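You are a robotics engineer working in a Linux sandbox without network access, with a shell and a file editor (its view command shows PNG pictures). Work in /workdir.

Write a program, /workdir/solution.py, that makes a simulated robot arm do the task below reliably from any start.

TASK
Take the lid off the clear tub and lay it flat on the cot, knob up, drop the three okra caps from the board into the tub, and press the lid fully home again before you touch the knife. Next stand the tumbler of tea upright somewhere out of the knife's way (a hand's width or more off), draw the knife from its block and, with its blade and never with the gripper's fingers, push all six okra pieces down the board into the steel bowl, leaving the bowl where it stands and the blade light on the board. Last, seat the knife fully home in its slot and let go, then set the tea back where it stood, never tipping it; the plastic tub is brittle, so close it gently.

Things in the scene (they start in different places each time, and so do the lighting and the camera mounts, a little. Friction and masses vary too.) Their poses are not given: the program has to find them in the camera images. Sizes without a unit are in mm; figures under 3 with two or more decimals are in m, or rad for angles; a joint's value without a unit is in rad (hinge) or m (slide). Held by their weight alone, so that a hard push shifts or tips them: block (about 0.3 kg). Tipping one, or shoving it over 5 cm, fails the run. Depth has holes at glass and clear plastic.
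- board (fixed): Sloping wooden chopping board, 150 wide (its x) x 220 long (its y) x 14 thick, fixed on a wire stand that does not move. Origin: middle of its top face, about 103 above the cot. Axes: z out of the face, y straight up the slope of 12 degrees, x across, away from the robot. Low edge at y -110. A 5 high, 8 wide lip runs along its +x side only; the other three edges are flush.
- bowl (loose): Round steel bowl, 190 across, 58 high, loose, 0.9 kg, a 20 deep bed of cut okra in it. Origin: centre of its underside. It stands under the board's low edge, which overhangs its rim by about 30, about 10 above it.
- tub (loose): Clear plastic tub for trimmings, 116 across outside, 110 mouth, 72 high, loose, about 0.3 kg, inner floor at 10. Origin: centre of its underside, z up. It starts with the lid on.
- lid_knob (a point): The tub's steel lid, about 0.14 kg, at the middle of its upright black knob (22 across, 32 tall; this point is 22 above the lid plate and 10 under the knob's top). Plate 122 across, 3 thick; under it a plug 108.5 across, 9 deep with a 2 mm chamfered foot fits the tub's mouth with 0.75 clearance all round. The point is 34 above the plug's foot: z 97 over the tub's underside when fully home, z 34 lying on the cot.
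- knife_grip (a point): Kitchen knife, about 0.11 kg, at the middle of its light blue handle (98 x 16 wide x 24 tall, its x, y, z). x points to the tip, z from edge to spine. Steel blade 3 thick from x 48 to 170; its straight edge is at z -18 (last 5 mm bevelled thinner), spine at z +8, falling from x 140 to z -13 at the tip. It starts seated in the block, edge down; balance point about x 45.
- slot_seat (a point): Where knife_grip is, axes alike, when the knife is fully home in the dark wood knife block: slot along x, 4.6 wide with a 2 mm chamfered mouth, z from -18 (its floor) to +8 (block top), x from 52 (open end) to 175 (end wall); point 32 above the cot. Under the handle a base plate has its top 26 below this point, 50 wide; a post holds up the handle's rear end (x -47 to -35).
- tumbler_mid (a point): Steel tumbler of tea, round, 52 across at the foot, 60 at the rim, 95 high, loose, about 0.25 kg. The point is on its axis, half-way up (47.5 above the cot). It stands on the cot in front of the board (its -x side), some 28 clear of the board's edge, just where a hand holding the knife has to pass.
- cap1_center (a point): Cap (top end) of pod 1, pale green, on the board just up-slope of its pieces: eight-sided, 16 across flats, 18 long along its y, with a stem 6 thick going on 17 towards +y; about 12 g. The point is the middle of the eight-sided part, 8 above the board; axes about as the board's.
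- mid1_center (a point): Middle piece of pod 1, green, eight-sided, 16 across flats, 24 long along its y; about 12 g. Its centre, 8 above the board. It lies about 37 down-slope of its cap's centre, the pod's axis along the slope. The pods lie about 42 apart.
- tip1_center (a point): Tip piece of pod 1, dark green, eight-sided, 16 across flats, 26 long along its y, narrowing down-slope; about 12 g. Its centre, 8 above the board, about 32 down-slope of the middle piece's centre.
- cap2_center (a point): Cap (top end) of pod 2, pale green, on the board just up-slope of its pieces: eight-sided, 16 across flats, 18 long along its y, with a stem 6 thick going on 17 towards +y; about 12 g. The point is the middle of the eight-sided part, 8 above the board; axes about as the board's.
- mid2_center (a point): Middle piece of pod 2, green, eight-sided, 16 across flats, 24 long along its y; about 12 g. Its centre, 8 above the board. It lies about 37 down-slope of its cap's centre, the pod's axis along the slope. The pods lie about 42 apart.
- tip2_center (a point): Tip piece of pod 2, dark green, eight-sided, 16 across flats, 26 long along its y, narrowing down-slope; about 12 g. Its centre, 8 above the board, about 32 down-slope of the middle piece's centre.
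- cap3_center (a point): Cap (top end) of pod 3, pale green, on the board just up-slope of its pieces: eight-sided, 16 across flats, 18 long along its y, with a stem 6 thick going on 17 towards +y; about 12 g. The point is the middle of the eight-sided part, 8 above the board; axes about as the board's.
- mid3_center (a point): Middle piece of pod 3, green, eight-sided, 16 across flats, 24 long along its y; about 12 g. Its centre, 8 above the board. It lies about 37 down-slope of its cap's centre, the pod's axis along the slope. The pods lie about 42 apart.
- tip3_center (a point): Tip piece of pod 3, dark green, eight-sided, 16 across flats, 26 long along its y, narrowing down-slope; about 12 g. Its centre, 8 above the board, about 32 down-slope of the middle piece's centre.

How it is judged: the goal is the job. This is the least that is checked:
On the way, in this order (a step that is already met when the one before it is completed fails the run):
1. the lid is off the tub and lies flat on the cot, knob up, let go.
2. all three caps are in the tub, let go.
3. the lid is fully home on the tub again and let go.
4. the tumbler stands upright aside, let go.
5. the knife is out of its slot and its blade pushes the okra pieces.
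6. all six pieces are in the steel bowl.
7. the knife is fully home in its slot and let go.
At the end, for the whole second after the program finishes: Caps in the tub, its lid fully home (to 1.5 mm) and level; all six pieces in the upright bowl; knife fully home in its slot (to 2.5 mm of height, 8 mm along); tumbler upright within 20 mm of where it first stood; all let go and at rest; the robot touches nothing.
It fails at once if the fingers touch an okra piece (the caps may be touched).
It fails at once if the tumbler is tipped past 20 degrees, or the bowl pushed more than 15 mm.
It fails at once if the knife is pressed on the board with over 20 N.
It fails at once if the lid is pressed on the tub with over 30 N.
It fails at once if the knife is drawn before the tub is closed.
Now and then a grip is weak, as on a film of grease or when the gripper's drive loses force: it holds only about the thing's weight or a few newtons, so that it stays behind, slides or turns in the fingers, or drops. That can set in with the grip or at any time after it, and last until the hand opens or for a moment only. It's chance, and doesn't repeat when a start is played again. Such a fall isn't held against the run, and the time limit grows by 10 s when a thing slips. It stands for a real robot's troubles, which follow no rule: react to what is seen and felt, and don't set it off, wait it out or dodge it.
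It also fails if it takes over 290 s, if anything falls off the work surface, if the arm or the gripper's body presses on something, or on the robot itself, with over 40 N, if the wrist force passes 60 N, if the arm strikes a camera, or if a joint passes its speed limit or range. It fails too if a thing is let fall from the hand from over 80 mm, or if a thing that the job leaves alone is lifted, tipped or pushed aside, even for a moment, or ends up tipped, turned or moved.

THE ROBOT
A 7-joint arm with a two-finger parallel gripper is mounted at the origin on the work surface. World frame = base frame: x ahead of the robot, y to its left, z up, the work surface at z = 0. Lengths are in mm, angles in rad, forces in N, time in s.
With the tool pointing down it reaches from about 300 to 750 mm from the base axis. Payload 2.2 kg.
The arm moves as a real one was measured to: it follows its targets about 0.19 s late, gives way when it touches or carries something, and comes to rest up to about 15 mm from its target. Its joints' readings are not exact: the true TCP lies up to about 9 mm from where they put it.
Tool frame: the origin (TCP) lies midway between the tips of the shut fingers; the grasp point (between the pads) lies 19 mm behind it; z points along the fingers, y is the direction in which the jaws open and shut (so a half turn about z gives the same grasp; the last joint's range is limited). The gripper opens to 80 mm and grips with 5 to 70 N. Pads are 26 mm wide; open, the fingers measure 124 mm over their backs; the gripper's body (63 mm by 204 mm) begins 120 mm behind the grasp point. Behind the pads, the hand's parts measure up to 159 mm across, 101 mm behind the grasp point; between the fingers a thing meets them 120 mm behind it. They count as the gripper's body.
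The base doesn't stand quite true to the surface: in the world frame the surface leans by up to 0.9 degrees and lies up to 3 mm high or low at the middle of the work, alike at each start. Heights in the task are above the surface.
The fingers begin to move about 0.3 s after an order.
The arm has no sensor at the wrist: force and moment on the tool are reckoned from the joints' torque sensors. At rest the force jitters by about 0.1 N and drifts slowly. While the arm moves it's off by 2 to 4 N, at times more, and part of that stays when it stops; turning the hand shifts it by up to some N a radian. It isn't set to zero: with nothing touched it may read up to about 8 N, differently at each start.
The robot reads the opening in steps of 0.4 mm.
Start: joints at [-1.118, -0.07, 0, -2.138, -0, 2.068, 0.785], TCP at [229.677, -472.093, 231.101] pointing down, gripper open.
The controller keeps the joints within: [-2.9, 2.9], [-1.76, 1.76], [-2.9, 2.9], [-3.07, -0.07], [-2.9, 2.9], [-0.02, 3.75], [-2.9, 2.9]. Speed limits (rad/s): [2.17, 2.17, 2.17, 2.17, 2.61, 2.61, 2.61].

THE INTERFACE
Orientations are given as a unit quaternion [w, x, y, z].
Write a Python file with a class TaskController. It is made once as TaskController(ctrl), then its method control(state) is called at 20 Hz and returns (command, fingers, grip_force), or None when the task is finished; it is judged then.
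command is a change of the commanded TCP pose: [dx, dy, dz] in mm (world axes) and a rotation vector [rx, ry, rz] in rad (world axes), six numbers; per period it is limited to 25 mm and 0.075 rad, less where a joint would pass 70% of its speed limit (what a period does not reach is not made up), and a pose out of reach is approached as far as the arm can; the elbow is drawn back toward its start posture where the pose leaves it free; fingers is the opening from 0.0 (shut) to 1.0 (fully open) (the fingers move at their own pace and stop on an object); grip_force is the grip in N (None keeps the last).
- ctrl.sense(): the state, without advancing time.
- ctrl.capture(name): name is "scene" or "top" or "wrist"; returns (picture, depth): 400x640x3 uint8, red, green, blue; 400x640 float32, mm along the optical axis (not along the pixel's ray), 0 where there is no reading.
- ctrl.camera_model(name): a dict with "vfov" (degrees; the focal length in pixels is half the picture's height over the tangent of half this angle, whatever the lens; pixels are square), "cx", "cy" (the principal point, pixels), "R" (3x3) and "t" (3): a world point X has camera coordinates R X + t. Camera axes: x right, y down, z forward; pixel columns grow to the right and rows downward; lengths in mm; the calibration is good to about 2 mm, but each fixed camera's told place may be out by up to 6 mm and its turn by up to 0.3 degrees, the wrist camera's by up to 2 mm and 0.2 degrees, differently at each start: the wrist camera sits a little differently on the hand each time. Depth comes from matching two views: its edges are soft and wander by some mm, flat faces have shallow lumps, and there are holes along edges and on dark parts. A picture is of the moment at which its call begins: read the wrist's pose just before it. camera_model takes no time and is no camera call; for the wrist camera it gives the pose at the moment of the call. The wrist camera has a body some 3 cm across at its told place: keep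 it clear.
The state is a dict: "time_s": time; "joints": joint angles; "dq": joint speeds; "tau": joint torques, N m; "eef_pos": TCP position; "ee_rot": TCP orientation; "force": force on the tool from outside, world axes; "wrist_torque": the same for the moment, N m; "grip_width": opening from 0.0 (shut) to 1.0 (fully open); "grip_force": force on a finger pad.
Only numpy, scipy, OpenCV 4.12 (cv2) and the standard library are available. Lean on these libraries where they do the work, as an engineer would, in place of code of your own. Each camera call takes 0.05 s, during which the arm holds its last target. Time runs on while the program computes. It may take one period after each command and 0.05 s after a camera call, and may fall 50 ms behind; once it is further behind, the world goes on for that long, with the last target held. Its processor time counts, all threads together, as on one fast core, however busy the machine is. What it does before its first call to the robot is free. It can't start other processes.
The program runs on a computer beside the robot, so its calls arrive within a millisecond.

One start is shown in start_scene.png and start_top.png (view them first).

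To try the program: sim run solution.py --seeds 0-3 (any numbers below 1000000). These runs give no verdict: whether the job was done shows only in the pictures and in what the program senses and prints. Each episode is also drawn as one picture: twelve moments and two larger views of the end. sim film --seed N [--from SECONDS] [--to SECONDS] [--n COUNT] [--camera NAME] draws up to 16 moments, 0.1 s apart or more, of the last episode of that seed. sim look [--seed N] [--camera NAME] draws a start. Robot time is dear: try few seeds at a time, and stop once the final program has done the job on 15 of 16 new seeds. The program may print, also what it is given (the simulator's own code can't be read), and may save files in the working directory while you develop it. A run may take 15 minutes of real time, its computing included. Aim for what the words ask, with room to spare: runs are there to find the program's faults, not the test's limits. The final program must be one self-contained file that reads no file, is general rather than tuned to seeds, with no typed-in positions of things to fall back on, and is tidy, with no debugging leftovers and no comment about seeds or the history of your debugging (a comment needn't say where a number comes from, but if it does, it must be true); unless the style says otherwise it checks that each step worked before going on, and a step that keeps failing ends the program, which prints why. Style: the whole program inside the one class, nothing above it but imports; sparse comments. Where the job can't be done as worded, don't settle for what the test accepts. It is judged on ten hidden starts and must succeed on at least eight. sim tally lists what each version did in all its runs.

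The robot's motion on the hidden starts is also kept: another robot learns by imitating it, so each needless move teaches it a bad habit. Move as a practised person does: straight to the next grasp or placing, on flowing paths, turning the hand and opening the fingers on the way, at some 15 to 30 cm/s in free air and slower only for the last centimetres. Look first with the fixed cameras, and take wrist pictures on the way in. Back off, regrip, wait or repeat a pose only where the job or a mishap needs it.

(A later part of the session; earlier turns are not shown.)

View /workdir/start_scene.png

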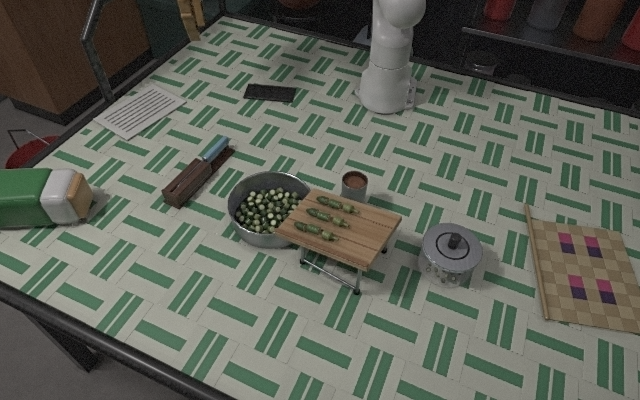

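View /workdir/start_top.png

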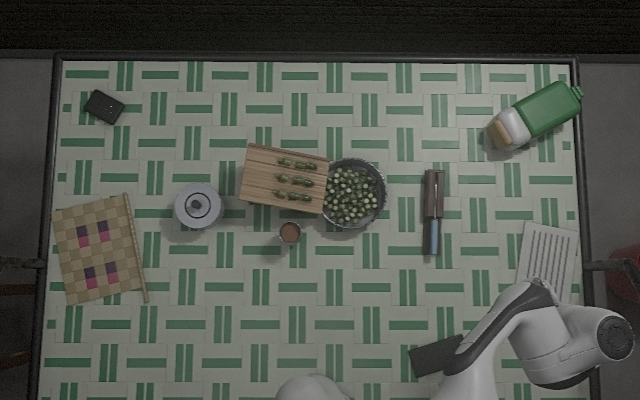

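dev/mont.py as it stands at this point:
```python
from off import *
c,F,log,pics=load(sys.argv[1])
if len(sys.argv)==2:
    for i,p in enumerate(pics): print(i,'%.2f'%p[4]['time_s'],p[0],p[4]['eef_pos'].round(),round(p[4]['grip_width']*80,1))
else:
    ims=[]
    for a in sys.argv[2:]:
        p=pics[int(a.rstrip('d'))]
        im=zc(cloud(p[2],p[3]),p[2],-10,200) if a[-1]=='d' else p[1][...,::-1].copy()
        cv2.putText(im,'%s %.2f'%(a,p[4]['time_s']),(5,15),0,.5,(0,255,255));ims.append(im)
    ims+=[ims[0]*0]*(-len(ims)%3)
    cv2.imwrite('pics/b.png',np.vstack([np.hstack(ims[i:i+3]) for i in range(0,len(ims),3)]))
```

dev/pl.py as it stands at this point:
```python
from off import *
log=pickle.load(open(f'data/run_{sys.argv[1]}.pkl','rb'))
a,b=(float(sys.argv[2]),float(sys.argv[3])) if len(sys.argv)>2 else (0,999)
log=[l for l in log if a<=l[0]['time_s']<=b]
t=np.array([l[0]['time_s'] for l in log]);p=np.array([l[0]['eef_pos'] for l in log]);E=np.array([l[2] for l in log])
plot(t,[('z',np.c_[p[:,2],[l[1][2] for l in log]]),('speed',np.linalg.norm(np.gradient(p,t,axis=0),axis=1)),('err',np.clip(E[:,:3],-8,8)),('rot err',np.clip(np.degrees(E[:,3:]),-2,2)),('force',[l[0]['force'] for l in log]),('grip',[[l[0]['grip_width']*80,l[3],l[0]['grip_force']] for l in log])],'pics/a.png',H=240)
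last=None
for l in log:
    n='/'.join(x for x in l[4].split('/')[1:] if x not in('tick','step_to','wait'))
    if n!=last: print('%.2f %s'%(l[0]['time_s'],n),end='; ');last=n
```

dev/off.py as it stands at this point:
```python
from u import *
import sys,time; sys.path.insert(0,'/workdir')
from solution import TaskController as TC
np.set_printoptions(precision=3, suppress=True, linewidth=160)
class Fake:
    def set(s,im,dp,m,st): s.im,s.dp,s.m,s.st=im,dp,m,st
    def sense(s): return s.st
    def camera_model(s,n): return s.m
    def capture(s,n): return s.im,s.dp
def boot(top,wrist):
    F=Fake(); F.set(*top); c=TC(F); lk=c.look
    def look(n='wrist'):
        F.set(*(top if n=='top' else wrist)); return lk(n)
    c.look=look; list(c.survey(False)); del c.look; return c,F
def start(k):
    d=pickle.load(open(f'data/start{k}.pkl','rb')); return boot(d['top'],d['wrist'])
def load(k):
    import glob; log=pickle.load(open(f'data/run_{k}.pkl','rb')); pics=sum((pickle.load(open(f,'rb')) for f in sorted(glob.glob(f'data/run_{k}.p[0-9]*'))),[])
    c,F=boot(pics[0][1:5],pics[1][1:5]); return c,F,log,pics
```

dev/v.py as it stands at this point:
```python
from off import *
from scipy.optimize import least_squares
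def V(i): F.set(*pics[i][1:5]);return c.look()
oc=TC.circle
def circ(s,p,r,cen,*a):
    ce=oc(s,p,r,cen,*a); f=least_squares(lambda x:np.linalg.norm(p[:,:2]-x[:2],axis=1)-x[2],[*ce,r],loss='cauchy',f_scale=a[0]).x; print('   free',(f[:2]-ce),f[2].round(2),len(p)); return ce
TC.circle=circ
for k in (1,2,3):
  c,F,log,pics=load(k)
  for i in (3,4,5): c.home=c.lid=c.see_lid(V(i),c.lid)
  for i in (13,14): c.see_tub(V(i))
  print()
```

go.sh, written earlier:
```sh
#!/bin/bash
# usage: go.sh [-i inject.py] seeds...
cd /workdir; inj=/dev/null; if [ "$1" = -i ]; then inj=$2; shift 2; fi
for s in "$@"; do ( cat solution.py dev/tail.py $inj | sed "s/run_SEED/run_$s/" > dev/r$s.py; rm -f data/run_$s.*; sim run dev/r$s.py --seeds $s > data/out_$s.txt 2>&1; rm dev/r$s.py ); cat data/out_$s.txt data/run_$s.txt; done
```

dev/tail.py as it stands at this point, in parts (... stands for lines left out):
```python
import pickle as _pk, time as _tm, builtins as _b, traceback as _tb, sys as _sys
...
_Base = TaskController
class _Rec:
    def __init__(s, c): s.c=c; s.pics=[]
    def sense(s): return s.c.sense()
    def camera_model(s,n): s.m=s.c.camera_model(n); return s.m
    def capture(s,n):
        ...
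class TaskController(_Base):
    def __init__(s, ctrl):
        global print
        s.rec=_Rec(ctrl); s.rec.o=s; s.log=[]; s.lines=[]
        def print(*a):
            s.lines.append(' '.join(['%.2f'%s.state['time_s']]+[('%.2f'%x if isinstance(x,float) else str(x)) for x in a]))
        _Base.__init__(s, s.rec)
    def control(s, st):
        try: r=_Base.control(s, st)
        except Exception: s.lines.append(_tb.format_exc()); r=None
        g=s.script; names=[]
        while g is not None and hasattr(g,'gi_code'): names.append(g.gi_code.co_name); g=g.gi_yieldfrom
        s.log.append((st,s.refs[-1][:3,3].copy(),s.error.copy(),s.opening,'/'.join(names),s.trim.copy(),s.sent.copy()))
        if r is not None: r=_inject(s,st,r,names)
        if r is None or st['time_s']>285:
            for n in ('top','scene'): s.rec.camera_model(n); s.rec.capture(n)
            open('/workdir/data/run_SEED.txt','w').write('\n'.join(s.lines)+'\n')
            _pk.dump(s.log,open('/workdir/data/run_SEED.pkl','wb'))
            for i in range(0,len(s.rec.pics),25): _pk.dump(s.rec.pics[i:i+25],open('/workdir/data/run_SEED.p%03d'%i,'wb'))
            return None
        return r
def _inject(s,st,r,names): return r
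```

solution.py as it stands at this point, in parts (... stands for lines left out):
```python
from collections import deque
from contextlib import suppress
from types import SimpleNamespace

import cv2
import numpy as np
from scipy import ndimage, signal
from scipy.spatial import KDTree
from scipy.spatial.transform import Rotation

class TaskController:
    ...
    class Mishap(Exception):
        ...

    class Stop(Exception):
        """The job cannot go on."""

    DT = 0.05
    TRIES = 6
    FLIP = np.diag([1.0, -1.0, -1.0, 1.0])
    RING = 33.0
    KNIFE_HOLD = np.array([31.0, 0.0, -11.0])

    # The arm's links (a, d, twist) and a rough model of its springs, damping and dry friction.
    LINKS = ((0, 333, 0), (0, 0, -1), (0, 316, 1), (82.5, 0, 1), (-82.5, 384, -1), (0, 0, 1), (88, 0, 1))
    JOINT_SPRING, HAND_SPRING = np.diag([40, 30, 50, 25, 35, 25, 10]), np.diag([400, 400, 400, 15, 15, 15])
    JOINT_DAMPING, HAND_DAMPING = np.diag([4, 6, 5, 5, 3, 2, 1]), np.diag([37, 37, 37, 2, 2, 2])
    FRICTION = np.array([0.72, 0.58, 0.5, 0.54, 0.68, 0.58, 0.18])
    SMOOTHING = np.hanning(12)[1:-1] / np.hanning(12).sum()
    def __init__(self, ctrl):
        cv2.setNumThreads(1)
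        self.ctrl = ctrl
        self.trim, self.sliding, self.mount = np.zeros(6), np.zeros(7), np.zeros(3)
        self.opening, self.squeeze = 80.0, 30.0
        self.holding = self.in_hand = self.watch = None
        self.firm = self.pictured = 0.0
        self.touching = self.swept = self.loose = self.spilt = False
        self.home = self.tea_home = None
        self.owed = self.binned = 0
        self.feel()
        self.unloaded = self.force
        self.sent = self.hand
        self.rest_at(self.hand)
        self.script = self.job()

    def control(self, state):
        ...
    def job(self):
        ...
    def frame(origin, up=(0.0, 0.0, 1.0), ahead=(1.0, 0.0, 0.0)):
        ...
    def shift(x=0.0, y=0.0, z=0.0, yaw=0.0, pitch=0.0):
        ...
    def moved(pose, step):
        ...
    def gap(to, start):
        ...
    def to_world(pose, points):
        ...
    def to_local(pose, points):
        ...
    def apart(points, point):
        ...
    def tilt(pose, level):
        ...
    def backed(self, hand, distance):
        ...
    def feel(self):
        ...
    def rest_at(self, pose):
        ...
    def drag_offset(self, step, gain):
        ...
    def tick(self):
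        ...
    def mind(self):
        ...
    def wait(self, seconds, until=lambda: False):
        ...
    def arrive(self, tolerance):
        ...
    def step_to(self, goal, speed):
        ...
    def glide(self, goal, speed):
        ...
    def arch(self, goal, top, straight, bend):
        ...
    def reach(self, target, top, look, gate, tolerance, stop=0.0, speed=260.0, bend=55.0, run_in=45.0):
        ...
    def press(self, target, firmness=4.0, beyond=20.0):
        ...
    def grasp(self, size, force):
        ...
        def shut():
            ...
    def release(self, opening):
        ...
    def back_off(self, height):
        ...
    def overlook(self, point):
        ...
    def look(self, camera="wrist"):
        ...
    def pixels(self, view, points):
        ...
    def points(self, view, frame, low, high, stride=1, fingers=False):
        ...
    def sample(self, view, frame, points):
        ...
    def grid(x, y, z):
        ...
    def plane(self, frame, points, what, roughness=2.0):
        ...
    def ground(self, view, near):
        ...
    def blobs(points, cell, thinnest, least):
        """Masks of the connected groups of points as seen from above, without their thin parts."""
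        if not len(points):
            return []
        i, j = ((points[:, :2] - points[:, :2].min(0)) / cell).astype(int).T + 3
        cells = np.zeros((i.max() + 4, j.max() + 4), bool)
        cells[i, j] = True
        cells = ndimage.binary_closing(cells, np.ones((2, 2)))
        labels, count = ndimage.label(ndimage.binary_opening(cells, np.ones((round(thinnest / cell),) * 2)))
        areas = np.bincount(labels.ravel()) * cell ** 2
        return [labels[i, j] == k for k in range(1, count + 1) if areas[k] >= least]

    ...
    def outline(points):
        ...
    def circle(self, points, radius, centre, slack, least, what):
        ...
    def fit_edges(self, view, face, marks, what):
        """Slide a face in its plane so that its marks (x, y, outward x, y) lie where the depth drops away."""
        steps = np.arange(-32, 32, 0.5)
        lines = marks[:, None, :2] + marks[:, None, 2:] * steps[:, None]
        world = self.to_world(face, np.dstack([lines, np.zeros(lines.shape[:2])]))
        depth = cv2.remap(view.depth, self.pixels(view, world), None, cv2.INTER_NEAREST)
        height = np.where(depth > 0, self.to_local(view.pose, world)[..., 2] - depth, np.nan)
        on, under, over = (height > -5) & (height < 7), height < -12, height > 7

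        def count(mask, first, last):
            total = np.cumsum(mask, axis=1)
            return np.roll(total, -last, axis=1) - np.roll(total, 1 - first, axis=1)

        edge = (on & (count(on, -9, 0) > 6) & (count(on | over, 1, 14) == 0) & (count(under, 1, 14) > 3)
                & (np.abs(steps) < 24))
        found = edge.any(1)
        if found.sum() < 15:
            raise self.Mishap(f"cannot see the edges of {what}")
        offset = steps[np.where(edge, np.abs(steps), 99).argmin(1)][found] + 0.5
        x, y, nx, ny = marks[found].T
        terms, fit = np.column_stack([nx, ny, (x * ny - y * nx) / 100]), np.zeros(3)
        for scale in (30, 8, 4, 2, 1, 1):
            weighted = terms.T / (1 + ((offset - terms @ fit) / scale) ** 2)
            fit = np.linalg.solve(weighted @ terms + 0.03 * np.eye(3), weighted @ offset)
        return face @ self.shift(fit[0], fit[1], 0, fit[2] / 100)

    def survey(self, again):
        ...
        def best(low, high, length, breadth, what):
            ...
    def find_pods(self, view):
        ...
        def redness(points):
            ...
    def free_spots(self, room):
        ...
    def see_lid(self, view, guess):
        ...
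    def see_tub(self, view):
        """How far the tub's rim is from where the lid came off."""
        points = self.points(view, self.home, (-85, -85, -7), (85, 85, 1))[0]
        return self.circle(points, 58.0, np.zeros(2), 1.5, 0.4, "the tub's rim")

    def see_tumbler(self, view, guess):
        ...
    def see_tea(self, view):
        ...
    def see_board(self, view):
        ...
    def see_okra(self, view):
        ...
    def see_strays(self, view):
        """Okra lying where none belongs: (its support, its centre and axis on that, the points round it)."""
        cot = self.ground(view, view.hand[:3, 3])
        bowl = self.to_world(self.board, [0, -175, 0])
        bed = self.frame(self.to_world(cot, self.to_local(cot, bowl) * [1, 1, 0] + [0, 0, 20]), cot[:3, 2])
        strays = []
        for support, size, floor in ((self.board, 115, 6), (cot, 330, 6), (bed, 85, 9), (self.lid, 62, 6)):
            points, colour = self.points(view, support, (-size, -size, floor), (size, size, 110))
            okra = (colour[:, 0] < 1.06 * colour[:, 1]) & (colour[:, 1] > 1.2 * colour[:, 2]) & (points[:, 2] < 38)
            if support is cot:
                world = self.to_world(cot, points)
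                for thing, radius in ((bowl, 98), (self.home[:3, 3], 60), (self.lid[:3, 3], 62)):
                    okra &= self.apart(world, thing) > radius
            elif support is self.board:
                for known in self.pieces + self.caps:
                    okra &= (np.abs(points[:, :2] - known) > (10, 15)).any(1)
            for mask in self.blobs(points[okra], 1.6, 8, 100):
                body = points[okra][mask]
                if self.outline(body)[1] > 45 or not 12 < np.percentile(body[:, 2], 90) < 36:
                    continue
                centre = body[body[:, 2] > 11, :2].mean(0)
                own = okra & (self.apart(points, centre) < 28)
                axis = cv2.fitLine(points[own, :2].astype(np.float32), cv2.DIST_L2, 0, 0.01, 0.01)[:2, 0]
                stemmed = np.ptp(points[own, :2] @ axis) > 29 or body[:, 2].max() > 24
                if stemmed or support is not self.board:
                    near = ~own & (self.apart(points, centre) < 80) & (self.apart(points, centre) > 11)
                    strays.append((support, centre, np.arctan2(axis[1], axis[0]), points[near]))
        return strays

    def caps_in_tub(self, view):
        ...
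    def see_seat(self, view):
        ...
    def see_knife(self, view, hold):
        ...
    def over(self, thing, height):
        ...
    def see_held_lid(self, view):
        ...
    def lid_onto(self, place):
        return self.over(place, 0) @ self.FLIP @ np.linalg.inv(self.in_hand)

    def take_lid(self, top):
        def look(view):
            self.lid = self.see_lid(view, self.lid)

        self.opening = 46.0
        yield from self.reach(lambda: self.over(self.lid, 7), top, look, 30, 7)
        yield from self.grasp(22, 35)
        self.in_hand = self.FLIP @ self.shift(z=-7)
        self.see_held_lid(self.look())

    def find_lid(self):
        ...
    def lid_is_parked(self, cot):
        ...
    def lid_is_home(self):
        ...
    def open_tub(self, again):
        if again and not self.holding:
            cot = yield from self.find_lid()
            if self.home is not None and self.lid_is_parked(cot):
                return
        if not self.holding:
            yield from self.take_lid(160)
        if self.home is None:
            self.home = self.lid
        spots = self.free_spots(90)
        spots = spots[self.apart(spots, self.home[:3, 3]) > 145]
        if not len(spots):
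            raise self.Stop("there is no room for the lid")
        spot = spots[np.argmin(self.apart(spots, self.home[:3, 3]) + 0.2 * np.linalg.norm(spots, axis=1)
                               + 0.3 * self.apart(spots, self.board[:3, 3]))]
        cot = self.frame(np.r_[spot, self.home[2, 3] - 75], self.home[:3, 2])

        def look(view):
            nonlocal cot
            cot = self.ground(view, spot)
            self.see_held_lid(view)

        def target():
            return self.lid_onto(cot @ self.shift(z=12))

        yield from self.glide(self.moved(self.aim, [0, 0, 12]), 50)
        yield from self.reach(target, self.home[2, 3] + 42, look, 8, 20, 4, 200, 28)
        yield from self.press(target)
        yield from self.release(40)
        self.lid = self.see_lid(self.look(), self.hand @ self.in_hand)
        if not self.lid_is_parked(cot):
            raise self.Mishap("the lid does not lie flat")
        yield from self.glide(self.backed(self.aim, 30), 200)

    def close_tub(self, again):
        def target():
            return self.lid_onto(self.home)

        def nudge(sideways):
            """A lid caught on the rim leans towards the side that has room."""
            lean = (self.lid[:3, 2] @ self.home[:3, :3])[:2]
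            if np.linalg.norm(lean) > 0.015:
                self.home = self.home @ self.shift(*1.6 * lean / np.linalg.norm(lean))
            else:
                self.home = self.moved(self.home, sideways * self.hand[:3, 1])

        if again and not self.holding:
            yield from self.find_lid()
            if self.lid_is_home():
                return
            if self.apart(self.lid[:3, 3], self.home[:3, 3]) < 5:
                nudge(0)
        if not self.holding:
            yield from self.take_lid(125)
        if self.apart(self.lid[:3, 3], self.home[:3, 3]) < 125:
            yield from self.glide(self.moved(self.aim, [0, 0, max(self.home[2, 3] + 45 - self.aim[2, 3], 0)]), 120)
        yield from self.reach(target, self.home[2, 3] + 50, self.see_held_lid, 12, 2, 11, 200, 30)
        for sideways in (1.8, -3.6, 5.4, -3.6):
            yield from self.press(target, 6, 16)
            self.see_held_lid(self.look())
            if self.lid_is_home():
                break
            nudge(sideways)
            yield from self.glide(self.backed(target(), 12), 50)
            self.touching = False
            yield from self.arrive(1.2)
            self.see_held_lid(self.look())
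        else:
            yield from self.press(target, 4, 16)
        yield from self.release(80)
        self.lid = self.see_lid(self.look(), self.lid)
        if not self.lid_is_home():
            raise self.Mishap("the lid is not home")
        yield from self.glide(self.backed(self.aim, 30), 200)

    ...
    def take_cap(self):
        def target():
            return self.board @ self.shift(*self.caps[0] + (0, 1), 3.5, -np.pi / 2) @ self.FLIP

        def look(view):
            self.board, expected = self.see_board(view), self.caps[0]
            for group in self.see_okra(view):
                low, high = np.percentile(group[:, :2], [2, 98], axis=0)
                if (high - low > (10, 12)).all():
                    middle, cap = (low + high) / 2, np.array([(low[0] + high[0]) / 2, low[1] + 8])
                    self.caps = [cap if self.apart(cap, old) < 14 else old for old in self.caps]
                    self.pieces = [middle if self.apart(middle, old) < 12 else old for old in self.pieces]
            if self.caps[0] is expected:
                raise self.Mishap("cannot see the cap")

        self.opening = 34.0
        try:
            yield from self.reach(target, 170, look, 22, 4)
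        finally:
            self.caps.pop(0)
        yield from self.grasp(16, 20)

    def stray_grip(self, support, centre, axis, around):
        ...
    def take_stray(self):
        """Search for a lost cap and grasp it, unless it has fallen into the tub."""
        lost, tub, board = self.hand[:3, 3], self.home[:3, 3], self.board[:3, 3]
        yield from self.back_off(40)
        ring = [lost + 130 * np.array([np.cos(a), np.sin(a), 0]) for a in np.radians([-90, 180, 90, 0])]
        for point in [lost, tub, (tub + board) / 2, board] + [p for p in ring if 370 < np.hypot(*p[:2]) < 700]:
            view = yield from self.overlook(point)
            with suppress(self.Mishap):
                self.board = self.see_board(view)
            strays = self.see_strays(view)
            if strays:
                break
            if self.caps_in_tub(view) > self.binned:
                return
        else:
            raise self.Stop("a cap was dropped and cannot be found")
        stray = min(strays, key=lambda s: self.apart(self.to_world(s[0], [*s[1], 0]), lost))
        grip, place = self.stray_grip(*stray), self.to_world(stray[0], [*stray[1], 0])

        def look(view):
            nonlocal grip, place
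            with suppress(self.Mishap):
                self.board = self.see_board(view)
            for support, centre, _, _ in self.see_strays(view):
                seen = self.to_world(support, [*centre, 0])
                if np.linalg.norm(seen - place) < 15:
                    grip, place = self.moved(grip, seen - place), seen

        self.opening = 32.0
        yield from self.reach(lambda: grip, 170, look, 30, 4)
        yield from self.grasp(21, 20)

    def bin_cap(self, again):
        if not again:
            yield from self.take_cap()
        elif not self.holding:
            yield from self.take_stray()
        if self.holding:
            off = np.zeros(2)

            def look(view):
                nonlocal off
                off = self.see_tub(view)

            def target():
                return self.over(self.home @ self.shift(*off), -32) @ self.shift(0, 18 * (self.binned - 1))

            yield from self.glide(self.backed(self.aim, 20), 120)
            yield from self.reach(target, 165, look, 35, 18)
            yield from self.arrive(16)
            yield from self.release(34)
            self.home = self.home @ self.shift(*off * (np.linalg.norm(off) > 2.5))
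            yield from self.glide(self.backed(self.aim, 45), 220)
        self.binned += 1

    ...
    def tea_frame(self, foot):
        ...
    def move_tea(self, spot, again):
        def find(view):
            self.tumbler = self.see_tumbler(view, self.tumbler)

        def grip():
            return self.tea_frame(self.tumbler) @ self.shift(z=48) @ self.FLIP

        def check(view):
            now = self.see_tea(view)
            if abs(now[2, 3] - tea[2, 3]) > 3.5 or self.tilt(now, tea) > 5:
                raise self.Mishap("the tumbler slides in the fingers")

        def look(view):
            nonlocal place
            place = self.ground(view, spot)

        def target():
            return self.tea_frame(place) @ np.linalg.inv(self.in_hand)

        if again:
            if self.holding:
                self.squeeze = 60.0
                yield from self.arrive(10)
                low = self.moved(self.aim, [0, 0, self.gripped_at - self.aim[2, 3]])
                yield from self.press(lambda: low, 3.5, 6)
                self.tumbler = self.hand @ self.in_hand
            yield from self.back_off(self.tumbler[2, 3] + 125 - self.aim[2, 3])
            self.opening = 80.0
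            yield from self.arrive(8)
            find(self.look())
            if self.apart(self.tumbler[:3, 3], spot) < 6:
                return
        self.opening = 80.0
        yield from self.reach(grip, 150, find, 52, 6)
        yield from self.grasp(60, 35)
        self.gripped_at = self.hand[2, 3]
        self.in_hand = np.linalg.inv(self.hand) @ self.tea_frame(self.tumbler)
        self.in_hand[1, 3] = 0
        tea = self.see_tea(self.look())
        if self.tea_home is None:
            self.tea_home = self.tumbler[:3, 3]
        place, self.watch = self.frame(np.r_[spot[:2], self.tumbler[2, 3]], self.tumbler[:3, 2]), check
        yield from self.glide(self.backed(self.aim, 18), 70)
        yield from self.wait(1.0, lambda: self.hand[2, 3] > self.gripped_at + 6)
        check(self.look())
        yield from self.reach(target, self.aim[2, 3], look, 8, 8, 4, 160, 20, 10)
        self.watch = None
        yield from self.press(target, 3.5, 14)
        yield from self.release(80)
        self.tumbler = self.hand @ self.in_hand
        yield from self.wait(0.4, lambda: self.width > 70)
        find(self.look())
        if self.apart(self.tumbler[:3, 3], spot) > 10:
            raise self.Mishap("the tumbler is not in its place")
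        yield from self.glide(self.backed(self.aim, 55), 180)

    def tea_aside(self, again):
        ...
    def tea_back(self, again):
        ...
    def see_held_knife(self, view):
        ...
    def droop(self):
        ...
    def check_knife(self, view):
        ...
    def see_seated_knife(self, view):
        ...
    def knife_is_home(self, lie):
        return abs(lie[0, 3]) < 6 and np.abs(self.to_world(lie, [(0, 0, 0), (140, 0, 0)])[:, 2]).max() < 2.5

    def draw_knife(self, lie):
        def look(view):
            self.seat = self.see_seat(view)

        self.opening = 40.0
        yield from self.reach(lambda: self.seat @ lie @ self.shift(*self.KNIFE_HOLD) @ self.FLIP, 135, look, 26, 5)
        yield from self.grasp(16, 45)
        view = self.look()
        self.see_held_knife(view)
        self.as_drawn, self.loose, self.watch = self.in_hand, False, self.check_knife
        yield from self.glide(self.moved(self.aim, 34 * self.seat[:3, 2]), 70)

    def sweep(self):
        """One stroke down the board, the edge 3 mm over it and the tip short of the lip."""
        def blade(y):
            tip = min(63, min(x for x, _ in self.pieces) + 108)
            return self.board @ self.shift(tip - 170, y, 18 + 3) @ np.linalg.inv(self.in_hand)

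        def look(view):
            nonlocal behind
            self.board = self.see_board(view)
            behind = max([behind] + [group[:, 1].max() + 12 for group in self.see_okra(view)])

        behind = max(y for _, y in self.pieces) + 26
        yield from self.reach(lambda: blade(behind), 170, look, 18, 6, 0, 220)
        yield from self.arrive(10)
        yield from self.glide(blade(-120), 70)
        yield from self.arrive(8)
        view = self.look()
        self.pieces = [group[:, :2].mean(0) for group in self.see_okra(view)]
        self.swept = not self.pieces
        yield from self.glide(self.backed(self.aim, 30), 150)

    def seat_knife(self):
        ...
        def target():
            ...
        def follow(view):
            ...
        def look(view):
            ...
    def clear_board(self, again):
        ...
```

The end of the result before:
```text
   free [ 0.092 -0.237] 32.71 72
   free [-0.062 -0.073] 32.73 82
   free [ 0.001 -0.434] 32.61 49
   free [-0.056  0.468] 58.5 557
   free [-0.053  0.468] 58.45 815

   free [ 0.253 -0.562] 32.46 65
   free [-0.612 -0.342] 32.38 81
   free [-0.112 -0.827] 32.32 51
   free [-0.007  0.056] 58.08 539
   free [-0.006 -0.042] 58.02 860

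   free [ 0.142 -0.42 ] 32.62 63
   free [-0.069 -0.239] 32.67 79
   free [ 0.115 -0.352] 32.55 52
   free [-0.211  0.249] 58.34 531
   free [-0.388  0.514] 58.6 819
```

```bash
cd /workdir; python3 - <<'E'
s=open('solution.py').read()
s=s.replace("RING = 33.0","RING = 32.5").replace("points, 58.0, np.zeros(2)","points, 58.3, np.zeros(2)")
s=s.replace("self.holding = self.in_hand = self.watch = None\n        self.firm = self.pictured = 0.0","self.holding = self.in_hand = self.as_drawn = self.watch = None\n        self.firm = self.pictured = self.gripped_at = 0.0")
s=s.replace("""        self.swept = not self.pieces
""","""        self.swept = not self.pieces
        self.spilt = any(support[2, 3] < 15 and support is not self.lid for support, *_ in self.see_strays(view))
""")
open('solution.py','w').write(s)
s=open('dev/tail.py').read()
s=s.replace("    def control(s, st):","""    def press(s,*a):
        r=yield from _Base.press(s,*a); print('  press left',r,'err',s.gap(a[0](),s.hand)[:2],'F',s.force-s.unloaded); return r
    def grasp(s,*a):
        g=s.aim.copy(); yield from _Base.grasp(s,*a); print('  grasp',s.width,s.to_local(g,s.hand[:3,3]))
    def lid_is_home(s):
        print('  lid',s.to_local(s.home,s.lid[:3,3]),s.tilt(s.lid,s.home)); return _Base.lid_is_home(s)
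    def knife_is_home(s,l):
        print('  knife',s.gap(l,np.eye(4))[[0,2,4]]); return _Base.knife_is_home(s,l)
    def see_okra(s,v):
        g=_Base.see_okra(s,v); s.okra=len(g); return g
    def release(s,o):
        if s.tea_home is not None and s.swept and s.width>40: print('  tea off',((s.hand@s.in_hand)[:2,3]-s.tea_home[:2]))
        yield from _Base.release(s,o)
    def control(s, st):
        if s.holding and s.log and st['grip_force']<s.log[-1][0]['grip_force']-2 and s.squeeze>6: print('  FORCE DIP',st['grip_force'])""")
open('dev/tail.py','w').write(s)
E
dev/go.sh 1 2 4 5
```

```text
seed 1: ran (72.08 s, 0.23 s of it while the program computed)
  peaks (forces smoothed over 0.04 s; joint_speed as a share of its limit): {'wrist_N': 11.12, 'joint_speed': 0.34}
seed 1 drawn, picture: /workdir/pics/film_20_1.png
1 run
3.50   grasp 18.84 [-0.72  -0.422  0.045]
6.45   press left -0.48 err [ 0.117 -0.725] F [-3.55   2.679  7.064]
10.60   grasp 13.26 [ 0.181 -0.187 -0.514]
18.35   grasp 13.26 [-0.249 -0.252  0.012]
26.15   grasp 13.26 [-0.304 -0.096  0.097]
32.85   grasp 18.84 [ 0.464 -0.102 -0.698]
35.95   press left 4.45 err [-0.3   -0.342] F [-1.453  1.954  7.98 ]
35.95   lid [0.619 0.24  4.645] 2.73
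37.80   press left -0.38 err [-0.616  1.236] F [-6.332  4.051 26.319]
37.80   lid [ 1.451  0.466 -0.049] 0.18
38.25   lid [1.557 0.535 0.074] 0.06
42.75   grasp 56.16 [ 0.18   0.066 -0.842]
45.85   press left -0.12 err [-0.228  0.215] F [-2.686  2.578  7.973]
50.50   grasp 13.60 [-0.427 -0.444 -0.355]
60.90   press left -0.01 err [-0.668 -0.129] F [-3.341 -0.619  9.998]
61.45   knife [ 1.406  0.064 -0.001]
65.85   grasp 56.16 [ 0.104 -1.135 -0.893]
69.05   press left 0.35 err [-1.347 -1.061] F [-2.686 -0.355  7.17 ]
69.05   tea off [1.441 1.148]
seed 2: ran (69.3 s, 0.15 s of it while the program computed)
  peaks (forces smoothed over 0.04 s; joint_speed as a share of its limit): {'wrist_N': 11.6, 'joint_speed': 0.43}
seed 2 drawn, picture: /workdir/pics/film_21_2.png
1 run
3.55   grasp 18.84 [-0.461 -0.304  0.183]
3.60   FORCE DIP 30.77
6.55   press left -2.73 err [0.33  0.046] F [-1.287 -0.832  4.568]
10.95   grasp 11.86 [-0.008 -0.338 -0.329]
18.15   grasp 11.86 [-0.032 -0.083  0.011]
25.65   grasp 11.86 [-0.255  0.07   0.01 ]
32.00   grasp 17.09 [ 0.271 -0.512 -0.494]
35.25   press left -0.14 err [ 0.134 -0.203] F [-2.221  1.997  9.924]
35.25   lid [-0.191 -0.303  0.064] 0.13
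35.70   lid [-0.145 -0.142  0.235] 0.17
39.75   grasp 55.11 [ 0.341 -0.427 -0.929]
42.85   press left 0.21 err [0.824 0.092] F [-3.134  1.938 10.448]
47.65   grasp 13.26 [-0.139 -0.199 -0.213]
58.25   press left -2.00 err [-0.369 -0.375] F [-3.997 -0.547 10.572]
58.80   knife [-0.516 -0.621 -0.009]
63.20   grasp 55.11 [ 0.099  0.071 -0.739]
66.35   press left 0.94 err [-0.606 -1.196] F [-1.801  0.638  7.164]
66.35   tea off [0.618 1.216]
seed 4: ran (21.7 s)
  peaks (forces smoothed over 0.04 s; joint_speed as a share of its limit): {'wrist_N': 9.36, 'joint_speed': 0.32}
seed 4 drawn, picture: /workdir/pics/film_18_4.png
1 run
5.65   grasp 18.84 [-0.019  0.275  3.096]
8.40   press left -0.72 err [ 1.419 -0.594] F [-8.091 -2.312 13.808]
12.15   grasp 13.26 [-0.843 -0.017 -0.531]
18.70   grasp 13.26 [-1.26  -1.278 -0.052]
18.75   FORCE DIP 4.52
18.80   FORCE DIP 0.95
19.25 bin_cap: it slipped out of the fingers; trying again
20.25 Stopped: a dropped cap lies too close to the pieces for the fingers
seed 5: ran (73.78 s, 0.17 s of it while the program computed)
  peaks (forces smoothed over 0.04 s; joint_speed as a share of its limit): {'wrist_N': 10.18, 'joint_speed': 0.39}
seed 5 drawn, picture: /workdir/pics/film_19_5.png
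1 run
3.55   grasp 18.84 [-0.862 -0.426  0.121]
3.60   FORCE DIP 7.91
4.30   FORCE DIP 0.00
4.35 open_tub: it slipped out of the fingers; trying again
8.10   grasp 17.44 [-0.592 -0.732 -0.427]
8.15   FORCE DIP 22.69
10.85   press left -0.68 err [0.326 0.046] F [-3.257  1.987  8.75 ]
15.20   grasp 11.86 [ 0.289 -0.055 -0.479]
22.85   grasp 11.86 [ 0.073 -0.035 -0.335]
30.55   grasp 11.86 [-0.624 -0.099 -0.182]
37.10   grasp 17.09 [ 0.752  0.005 -0.687]
40.30   press left -0.28 err [0.207 0.431] F [-2.884  1.186  9.913]
40.30   lid [ 0.365 -0.234  0.019] 0.11
40.75   lid [ 0.434 -0.07   0.153] 0.09
45.00   grasp 54.76 [ 0.404  0.026 -0.767]
48.10   press left -0.03 err [0.2  0.35] F [-2.144  1.268  8.247]
52.65   grasp 13.26 [ 0.354  0.363 -0.461]
62.76   press left -0.54 err [0.314 0.166] F [-1.511 -2.201 14.175]
63.36   knife [-2.114  0.307 -0.002]
67.61   grasp 54.76 [ 0.028 -1.04  -0.864]
70.81   press left 0.73 err [-0.878 -0.457] F [-1.912  0.851  6.581]
70.81   tea off [0.913 0.519]
```

```bash
cd /workdir; python3 dev/mont.py 4 | tail -8; python3 dev/pl.py 4 >/dev/null; python3 dev/mont.py 4 -6 -4 -3; cat > dev/v.py <<'E'
from off import *
for k,a,b in ((4,18.4,19.4),(5,3.3,4.5),(2,3.3,4.0),(5,7.9,8.5)):
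  log=pickle.load(open(f'data/run_{k}.pkl','rb'))
  print([(round(s['time_s'],2),round(s['eef_pos'][2]),round(s['grip_width']*80,1),round(s['grip_force'],1)) for s,*_ in log if a<s['time_s']<b])
E
python3 dev/v.py
```

View /workdir/pics/b.png

View /workdir/pics/a.png

```text
14 13.85 job/bin_cap/reach/look [545. 316. 144.] 13.3
15 14.10 job/bin_cap/reach/look [540. 336. 103.] 13.3
16 16.50 job/bin_cap/take_cap/reach/look [588. 187. 173.] 33.8
17 16.80 job/bin_cap/take_cap/reach/look [607. 119. 175.] 33.8
18 17.15 job/bin_cap/take_cap/reach/look [622.  59. 160.] 33.8
19 20.25 job/bin_cap/take_stray/overlook/look [625. 106. 202.] 0.3
20 20.30  [625. 110. 202.] 0.3
21 20.35  [625. 113. 201.] 0.3
[(18.45, 113, 27.9, 0.0), (18.5, 112, 23.4, 0.0), (18.55, 112, 18.5, 0.0), (18.6, 112, 13.6, 14.5), (18.65, 112, 13.3, 20.0), (18.7, 112, 13.3, 20.0), (18.75, 112, 13.3, 20.0), (18.8, 112, 14.3, 4.5), (18.85, 112, 15.7, 0.9), (18.9, 112, 15.7, 0.7), (18.95, 113, 15.7, 0.6), (19.0, 113, 15.7, 0.6), (19.05, 114, 15.7, 0.6), (19.1, 116, 15.7, 0.6), (19.15, 119, 15.3, 0.6), (19.2, 123, 12.9, 0.3), (19.25, 129, 4.9, 0.0), (19.3, 136, 1.7, 0.0), (19.35, 143, 0.7, 0.0)]
[(3.35, 90, 25.5, 0.0), (3.4, 90, 20.6, 4.1), (3.45, 90, 18.8, 35.0), (3.5, 90, 18.8, 35.0), (3.55, 90, 18.8, 35.0), (3.65, 90, 19.9, 7.9), (3.7, 90, 19.9, 7.6), (3.75, 90, 19.9, 7.6), (3.8, 90, 19.9, 7.6), (3.85, 90, 19.9, 7.6), (3.9, 90, 19.9, 7.6), (3.95, 90, 19.9, 7.6), (4.0, 90, 19.9, 7.6), (4.05, 92, 19.9, 7.6), (4.1, 94, 19.5, 7.6), (4.15, 98, 19.5, 7.6), (4.2, 103, 19.2, 7.6), (4.25, 108, 18.1, 7.6), (4.3, 113, 16.4, 7.5), (4.35, 118, 7.3, 0.0), (4.4, 122, 2.4, 0.0), (4.45, 124, 1.0, 0.0)]
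[(3.35, 91, 25.5, 0.0), (3.4, 91, 20.6, 4.0), (3.45, 91, 18.8, 35.0), (3.5, 91, 18.8, 35.0), (3.55, 91, 18.8, 35.0), (3.65, 91, 17.4, 30.8), (3.7, 91, 17.4, 30.7), (3.75, 91, 17.4, 30.7), (3.8, 91, 17.4, 30.7), (3.85, 91, 17.4, 30.7), (3.9, 91, 17.4, 30.7), (3.95, 91, 17.4, 30.7)]
[(7.95, 90, 20.6, 4.1), (8.0, 90, 17.4, 35.0), (8.05, 90, 17.4, 35.0), (8.1, 90, 17.4, 35.0), (8.2, 90, 18.1, 22.7), (8.25, 90, 18.1, 22.1), (8.3, 90, 18.1, 22.1), (8.35, 90, 18.1, 22.1), (8.4, 90, 18.1, 22.1), (8.45, 90, 18.1, 22.1)]
```

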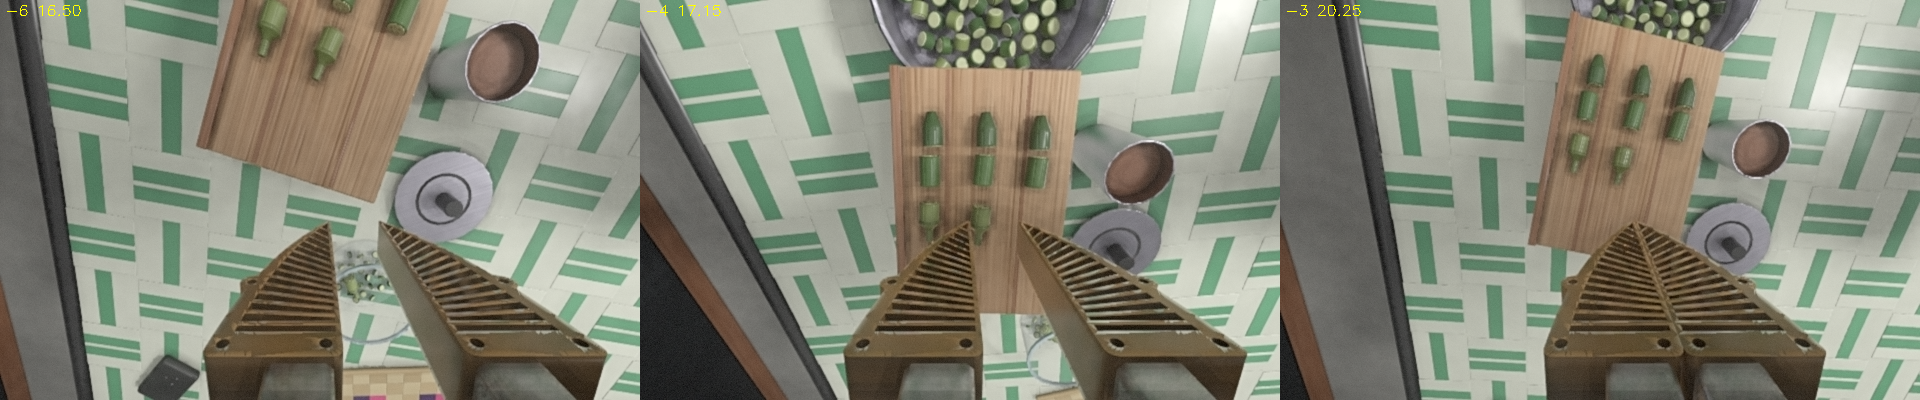

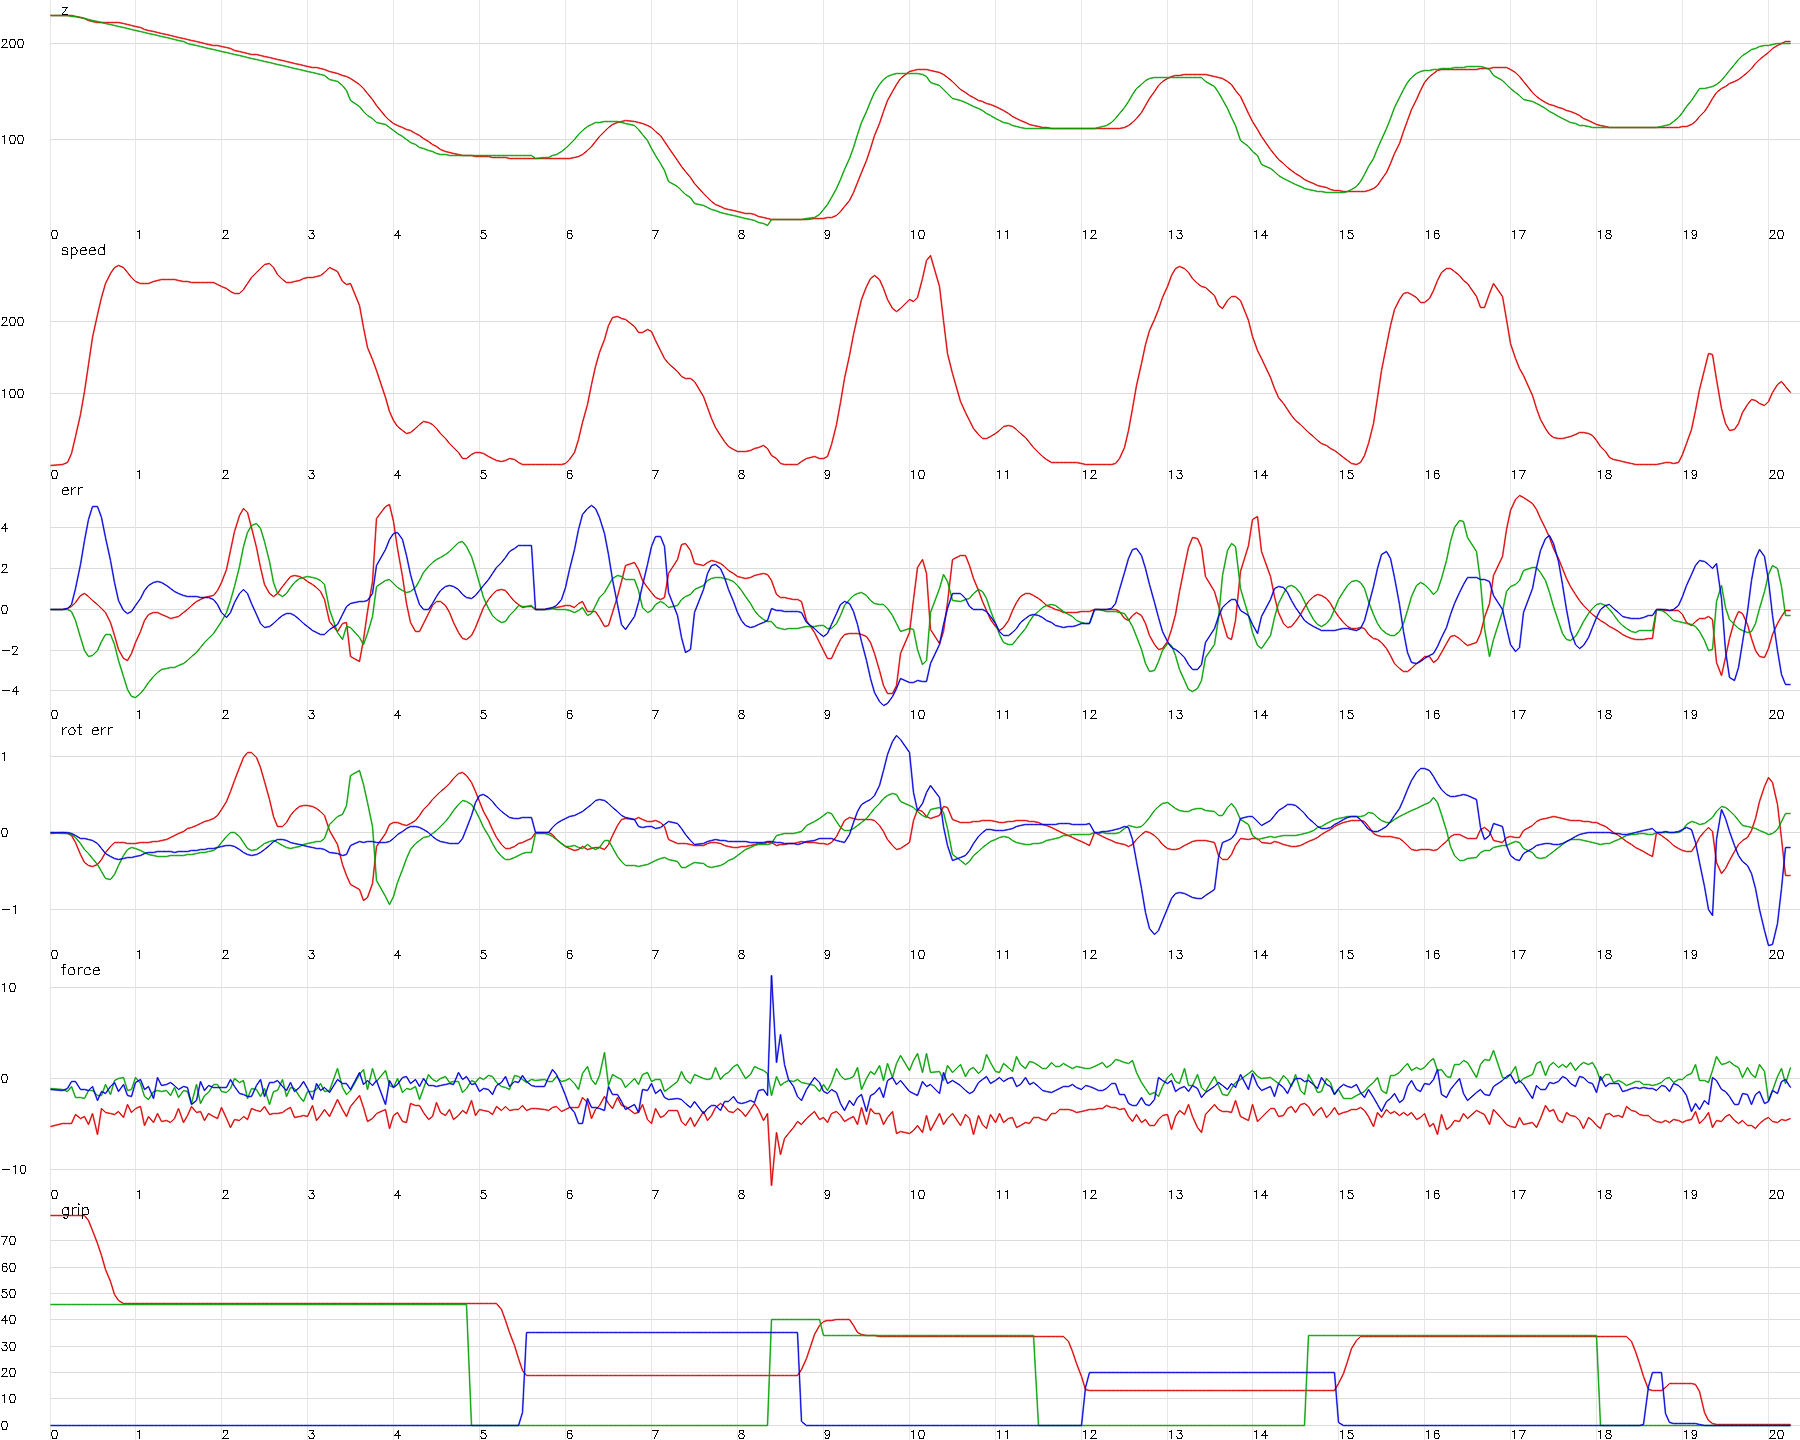

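```bash
cd /workdir; python3 - <<'E'
s=open('solution.py').read()
def rep(a,b,n=1):
    global s
    assert s.count(a)>=1,a
    s=s.replace(a,b)
a=s.index("    def press(");b=s.index("    def release(")
s=s[:a]+'''    def press(self, target, firmness, beyond):
        """Go on down the hand's axis until something stops it; returns the height left over target()."""
        goal = target()
        height, overdue = self.gap(goal, self.aim)[:3] @ goal[:3, 2], 0
        for period in count():
            goal = target()
            down = goal[:3, 2]
            left, behind = self.gap(goal, self.hand)[:3] @ down, self.error[:3] @ down
            load = (self.unloaded - self.force) @ down
            self.touching = self.touching or left < 3 or behind > 2.5 or load > 4
            pushed = load + 2 * max(behind - 1, 0) > 2 * firmness and (period > 6 or load > 16)
            if pushed or overdue > 8:
                self.rest_at(self.backed(goal, left))
                return left
            height = max(height - np.clip(15 + 1.5 * height, 15, 32) * self.DT, -beyond)
            overdue += height == -beyond
            yield from self.step_to(self.backed(goal, height), 80)

    def grasp(self, size, force):
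        start, widths = self.width, deque(maxlen=3)

        def shut():
            widths.append(self.width)
            self.touching = self.width < start - 2
            return self.touching and np.ptp(widths) < 0.5

        self.opening, self.squeeze, self.firm = 0.0, force, 0.9 * force
        yield from self.wait(2.5, shut)
        self.rest_at(self.hand)
        self.touching, self.gripped = False, self.hand
        if not size - 8 < self.width < size + 6:
            raise self.Mishap(f"the fingers shut to {self.width:.0f} mm, not about {size:.0f}")
        self.holding = self.width

    def pick(self, size, force, rise, speed, measure=lambda: None):
        """Grasp and start to lift; a grip that is felt to sag before the thing is up is taken afresh."""
        yield from self.arrive(3)
        for _ in range(3):
            yield from self.grasp(size, force)
            measure()
            goal, up = self.backed(self.gripped, rise), False
            while not up and (self.state["grip_force"] > self.firm or self.hand[2, 3] > self.gripped[2, 3] + 2):
                up = yield from self.step_to(goal, speed)
            if up:
                return
            self.rest_at(self.gripped)
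            yield from self.release(min(size + 10, 80))
            yield from self.wait(0.3, lambda: self.width > self.opening - 1)
        raise self.Mishap("the grip stays weak")

'''+s[b:]
rep("from contextlib import suppress\n","from contextlib import suppress\nfrom itertools import count\n")
rep("labels, count = ndimage.label(","labels, total = ndimage.label(");rep("range(1, count + 1)","range(1, total + 1)")
rep("def count(mask, first, last)","def within(mask, first, last)");rep("(count(on","(within(on");rep("(count(under","(within(under")
rep("self.as_drawn = self.watch = None\n        self.firm = self.pictured = self.gripped_at = 0.0","self.as_drawn = self.gripped = self.watch = None\n        self.firm = self.pictured = 0.0")
rep('''        yield from self.grasp(22, 35)
        self.in_hand = self.FLIP @ self.shift(z=-7)
        self.see_held_lid(self.look())
''','''        yield from self.pick(22, 35, 12, 50, measure)
''')
rep('''        self.opening = 46.0
''','''        def measure():
            self.in_hand = self.FLIP @ self.shift(z=-7)
            self.see_held_lid(self.look())
            if self.home is None:
                self.home = self.lid

        self.opening = 46.0
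''')
rep('''        if self.home is None:
            self.home = self.lid
        spots''','        spots')
rep("        yield from self.glide(self.moved(self.aim, [0, 0, 12]), 50)\n","")
rep("        if not self.holding:\n            yield from self.take_lid(160)","        if not self.holding or self.home is None:\n            yield from self.take_lid(160)")
rep("        if again and not self.holding:\n            cot = yield from self.find_lid()","        if again and (not self.holding or self.home is None):\n            cot = yield from self.find_lid()")
rep("        if not self.holding or self.home is None:\n            yield from self.take_lid(160)","        if not self.holding:\n            yield from self.take_lid(160)")
rep("yield from self.press(target)\n","yield from self.press(target, 3.5, 18)\n")
rep('''        for sideways in (1.8, -3.6, 5.4, -3.6):
            yield from self.press(target, 6, 16)
            self.see_held_lid(self.look())
            if self.lid_is_home():
                break
            nudge(sideways)
            yield from self.glide(self.backed(target(), 12), 50)
            self.touching = False
            yield from self.arrive(1.2)
            self.see_held_lid(self.look())
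        else:
            yield from self.press(target, 4, 16)
''','''        for attempt, sideways in enumerate((1.8, -3.6, 5.4, -7.2, 3.6)):
            upright = self.in_hand
            yield from self.press(target, 5, 14)
            self.see_held_lid(self.look())
            if self.lid_is_home() or attempt == 4:
                break
            nudge(sideways)
            if attempt == 0:
                self.in_hand = upright
            else:
                yield from self.glide(self.backed(target(), 13), 50)
                self.touching = False
                yield from self.arrive(1.2)
                self.see_held_lid(self.look())
''')
rep("        yield from self.grasp(16, 20)\n","        yield from self.pick(16, 20, 20, 100)\n")
rep("        yield from self.grasp(21, 20)\n","        yield from self.pick(18, 20, 20, 100)\n")
rep("            yield from self.glide(self.backed(self.aim, 20), 120)\n","")
rep("*off * (np.linalg.norm(off) > 2.5))","*off * (1 if np.linalg.norm(off) > 2.5 else 0.4))")
rep('''                    near = ~own & (self.apart(points, centre) < 80) & (self.apart(points, centre) > 11)
                    strays.append((support, centre, np.arctan2(axis[1], axis[0]), points[near]))
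''','''                    near = points[self.apart(points, centre) < 80]
                    near = near[KDTree(points[own, :2]).query(near[:, :2])[0] > 4]
                    strays.append((support, centre, np.arctan2(axis[1], axis[0]), near))
''')
rep('''        yield from self.grasp(60, 35)
        self.gripped_at = self.hand[2, 3]
        self.in_hand = np.linalg.inv(self.hand) @ self.tea_frame(self.tumbler)
        self.in_hand[1, 3] = 0
        tea = self.see_tea(self.look())
        if self.tea_home is None:
            self.tea_home = self.tumbler[:3, 3]
''','''        if self.tea_home is None:
            self.tea_home = self.tumbler[:3, 3]
        tea = None
        yield from self.pick(60, 35, 18, 70, measure)
''')
rep('''        yield from self.glide(self.backed(self.aim, 18), 70)
''','')
rep('''        def check(view):
            now''','''        def measure():
            nonlocal tea
            self.in_hand = np.linalg.inv(self.hand) @ self.tea_frame(self.tumbler)
            self.in_hand[1, 3] = 0
            tea = self.see_tea(self.look())

        def check(view):
            now''')
rep("self.gripped_at","self.gripped[2, 3]")
rep('''        yield from self.grasp(16, 45)
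        view = self.look()
        self.see_held_knife(view)
        self.as_drawn, self.loose, self.watch = self.in_hand, False, self.check_knife
        yield from self.glide(self.moved(self.aim, 34 * self.seat[:3, 2]), 70)
''','''        yield from self.pick(16, 45, 20, 60, measure)
        self.watch = self.check_knife
        yield from self.glide(self.backed(self.aim, 14), 80)
''')
rep('''        self.opening = 40.0
        yield from self.reach(lambda: self.seat @ lie''','''        def measure():
            self.in_hand = self.as_drawn = np.linalg.inv(self.shift(*self.KNIFE_HOLD) @ self.FLIP)
            self.see_held_knife(self.look())
            self.as_drawn, self.loose = self.in_hand, False

        self.opening = 40.0
        yield from self.reach(lambda: self.seat @ lie''')
open('solution.py','w').write(s)
E
cat > dev/v.py <<'E'
from off import *
c,F,log,pics=load(4)
def V(i): F.set(*pics[i][1:5]);return c.look()
c.home=c.see_lid(V(4),c.lid);c.lid=c.see_lid(V(8),c.frame([*pics[8][4]['eef_pos'][:2],pics[8][4]['eef_pos'][2]-7]))@c.shift(z=-20)
v=V(19);c.board=c.see_board(v);c.caps=c.caps[2:];t=time.time();S=c.see_strays(v);print(time.time()-t)
for s in S: print(s[1:3],len(s[3]),c.gap(np.linalg.inv(c.board)@c.stray_grip(*s)@c.FLIP,np.eye(4)))
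E
python3 dev/v.py
cat > dev/i_cap.py <<'E'
def _inject(s,st,r,names):
    # open the fingers once per cap, at a different point of the carry each time
    k=s.__dict__.setdefault('_k',{}); t=st['time_s']
    if 'bin_cap' in names and s.holding and s.binned not in k:
        if np.linalg.norm(st['eef_pos'][:2]-s.gripped[:2,3])>FAR[s.binned] and st['eef_pos'][2]>s.gripped[2,3]+1: k[s.binned]=t; print('INJECT')
    if any(t0<=t<t0+.3 for t0 in k.values()): return r[0],.3,r[2]
    return r
FAR=(75,0,200)
E
dev/go.sh -i dev/i_cap.py 6 8
```

```text
0.05835747718811035
(array([1.884, 8.361]), np.float32(1.5516844)) 3120 [ 1.884  8.361  3.5    0.    -0.    -1.59 ]
seed 6: ran (43.73 s, 0.12 s of it while the program computed)
  peaks (forces smoothed over 0.04 s; joint_speed as a share of its limit): {'wrist_N': 18.65, 'joint_speed': 0.41}
seed 6 drawn, picture: /workdir/pics/film_22_6.png
1 run
3.55   grasp 18.84 [-0.197 -0.139  0.059]
6.35   press left -0.41 err [0.767 0.065] F [-2.649  3.218 11.854]
10.60   grasp 13.26 [ 0.189 -0.215 -0.458]
11.60 INJECT
11.90   FORCE DIP 0.91
12.45 bin_cap: it slipped out of the fingers; trying again
19.90 bin_cap: the hand ran into something; trying again
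22.55 bin_cap: cannot make out the cot; trying again
32.00 bin_cap: the hand ran into something; trying again
33.60 bin_cap: cannot make out the cot; trying again
42.25 Stopped: bin_cap keeps failing: the hand ran into something
seed 8: ran (43.55 s)
  peaks (forces smoothed over 0.04 s; joint_speed as a share of its limit): {'wrist_N': 5.38, 'joint_speed': 0.45}
seed 8 drawn, picture: /workdir/pics/film_23_8.png
1 run
5.65   grasp 18.84 [0.223 0.153 2.943]
8.55   press left -0.74 err [ 1.264 -0.573] F [-4.552 -1.212 13.554]
12.25   grasp 13.26 [-0.714 -0.227 -0.478]
13.25 INJECT
13.55   FORCE DIP 0.93
14.15 bin_cap: it slipped out of the fingers; trying again
18.65   grasp 13.60 [-1.159 -0.441 -0.471]
19.05 INJECT
19.35   FORCE DIP 1.28
19.90 bin_cap: it slipped out of the fingers; trying again
25.85   grasp 13.26 [ 0.121 -0.187 -0.573]
32.25   grasp 13.26 [-1.504 -0.363 -0.291]
33.70 INJECT
34.00   FORCE DIP 1.27
34.55 bin_cap: it slipped out of the fingers; trying again
42.10 Stopped: a cap was dropped and cannot be found
```

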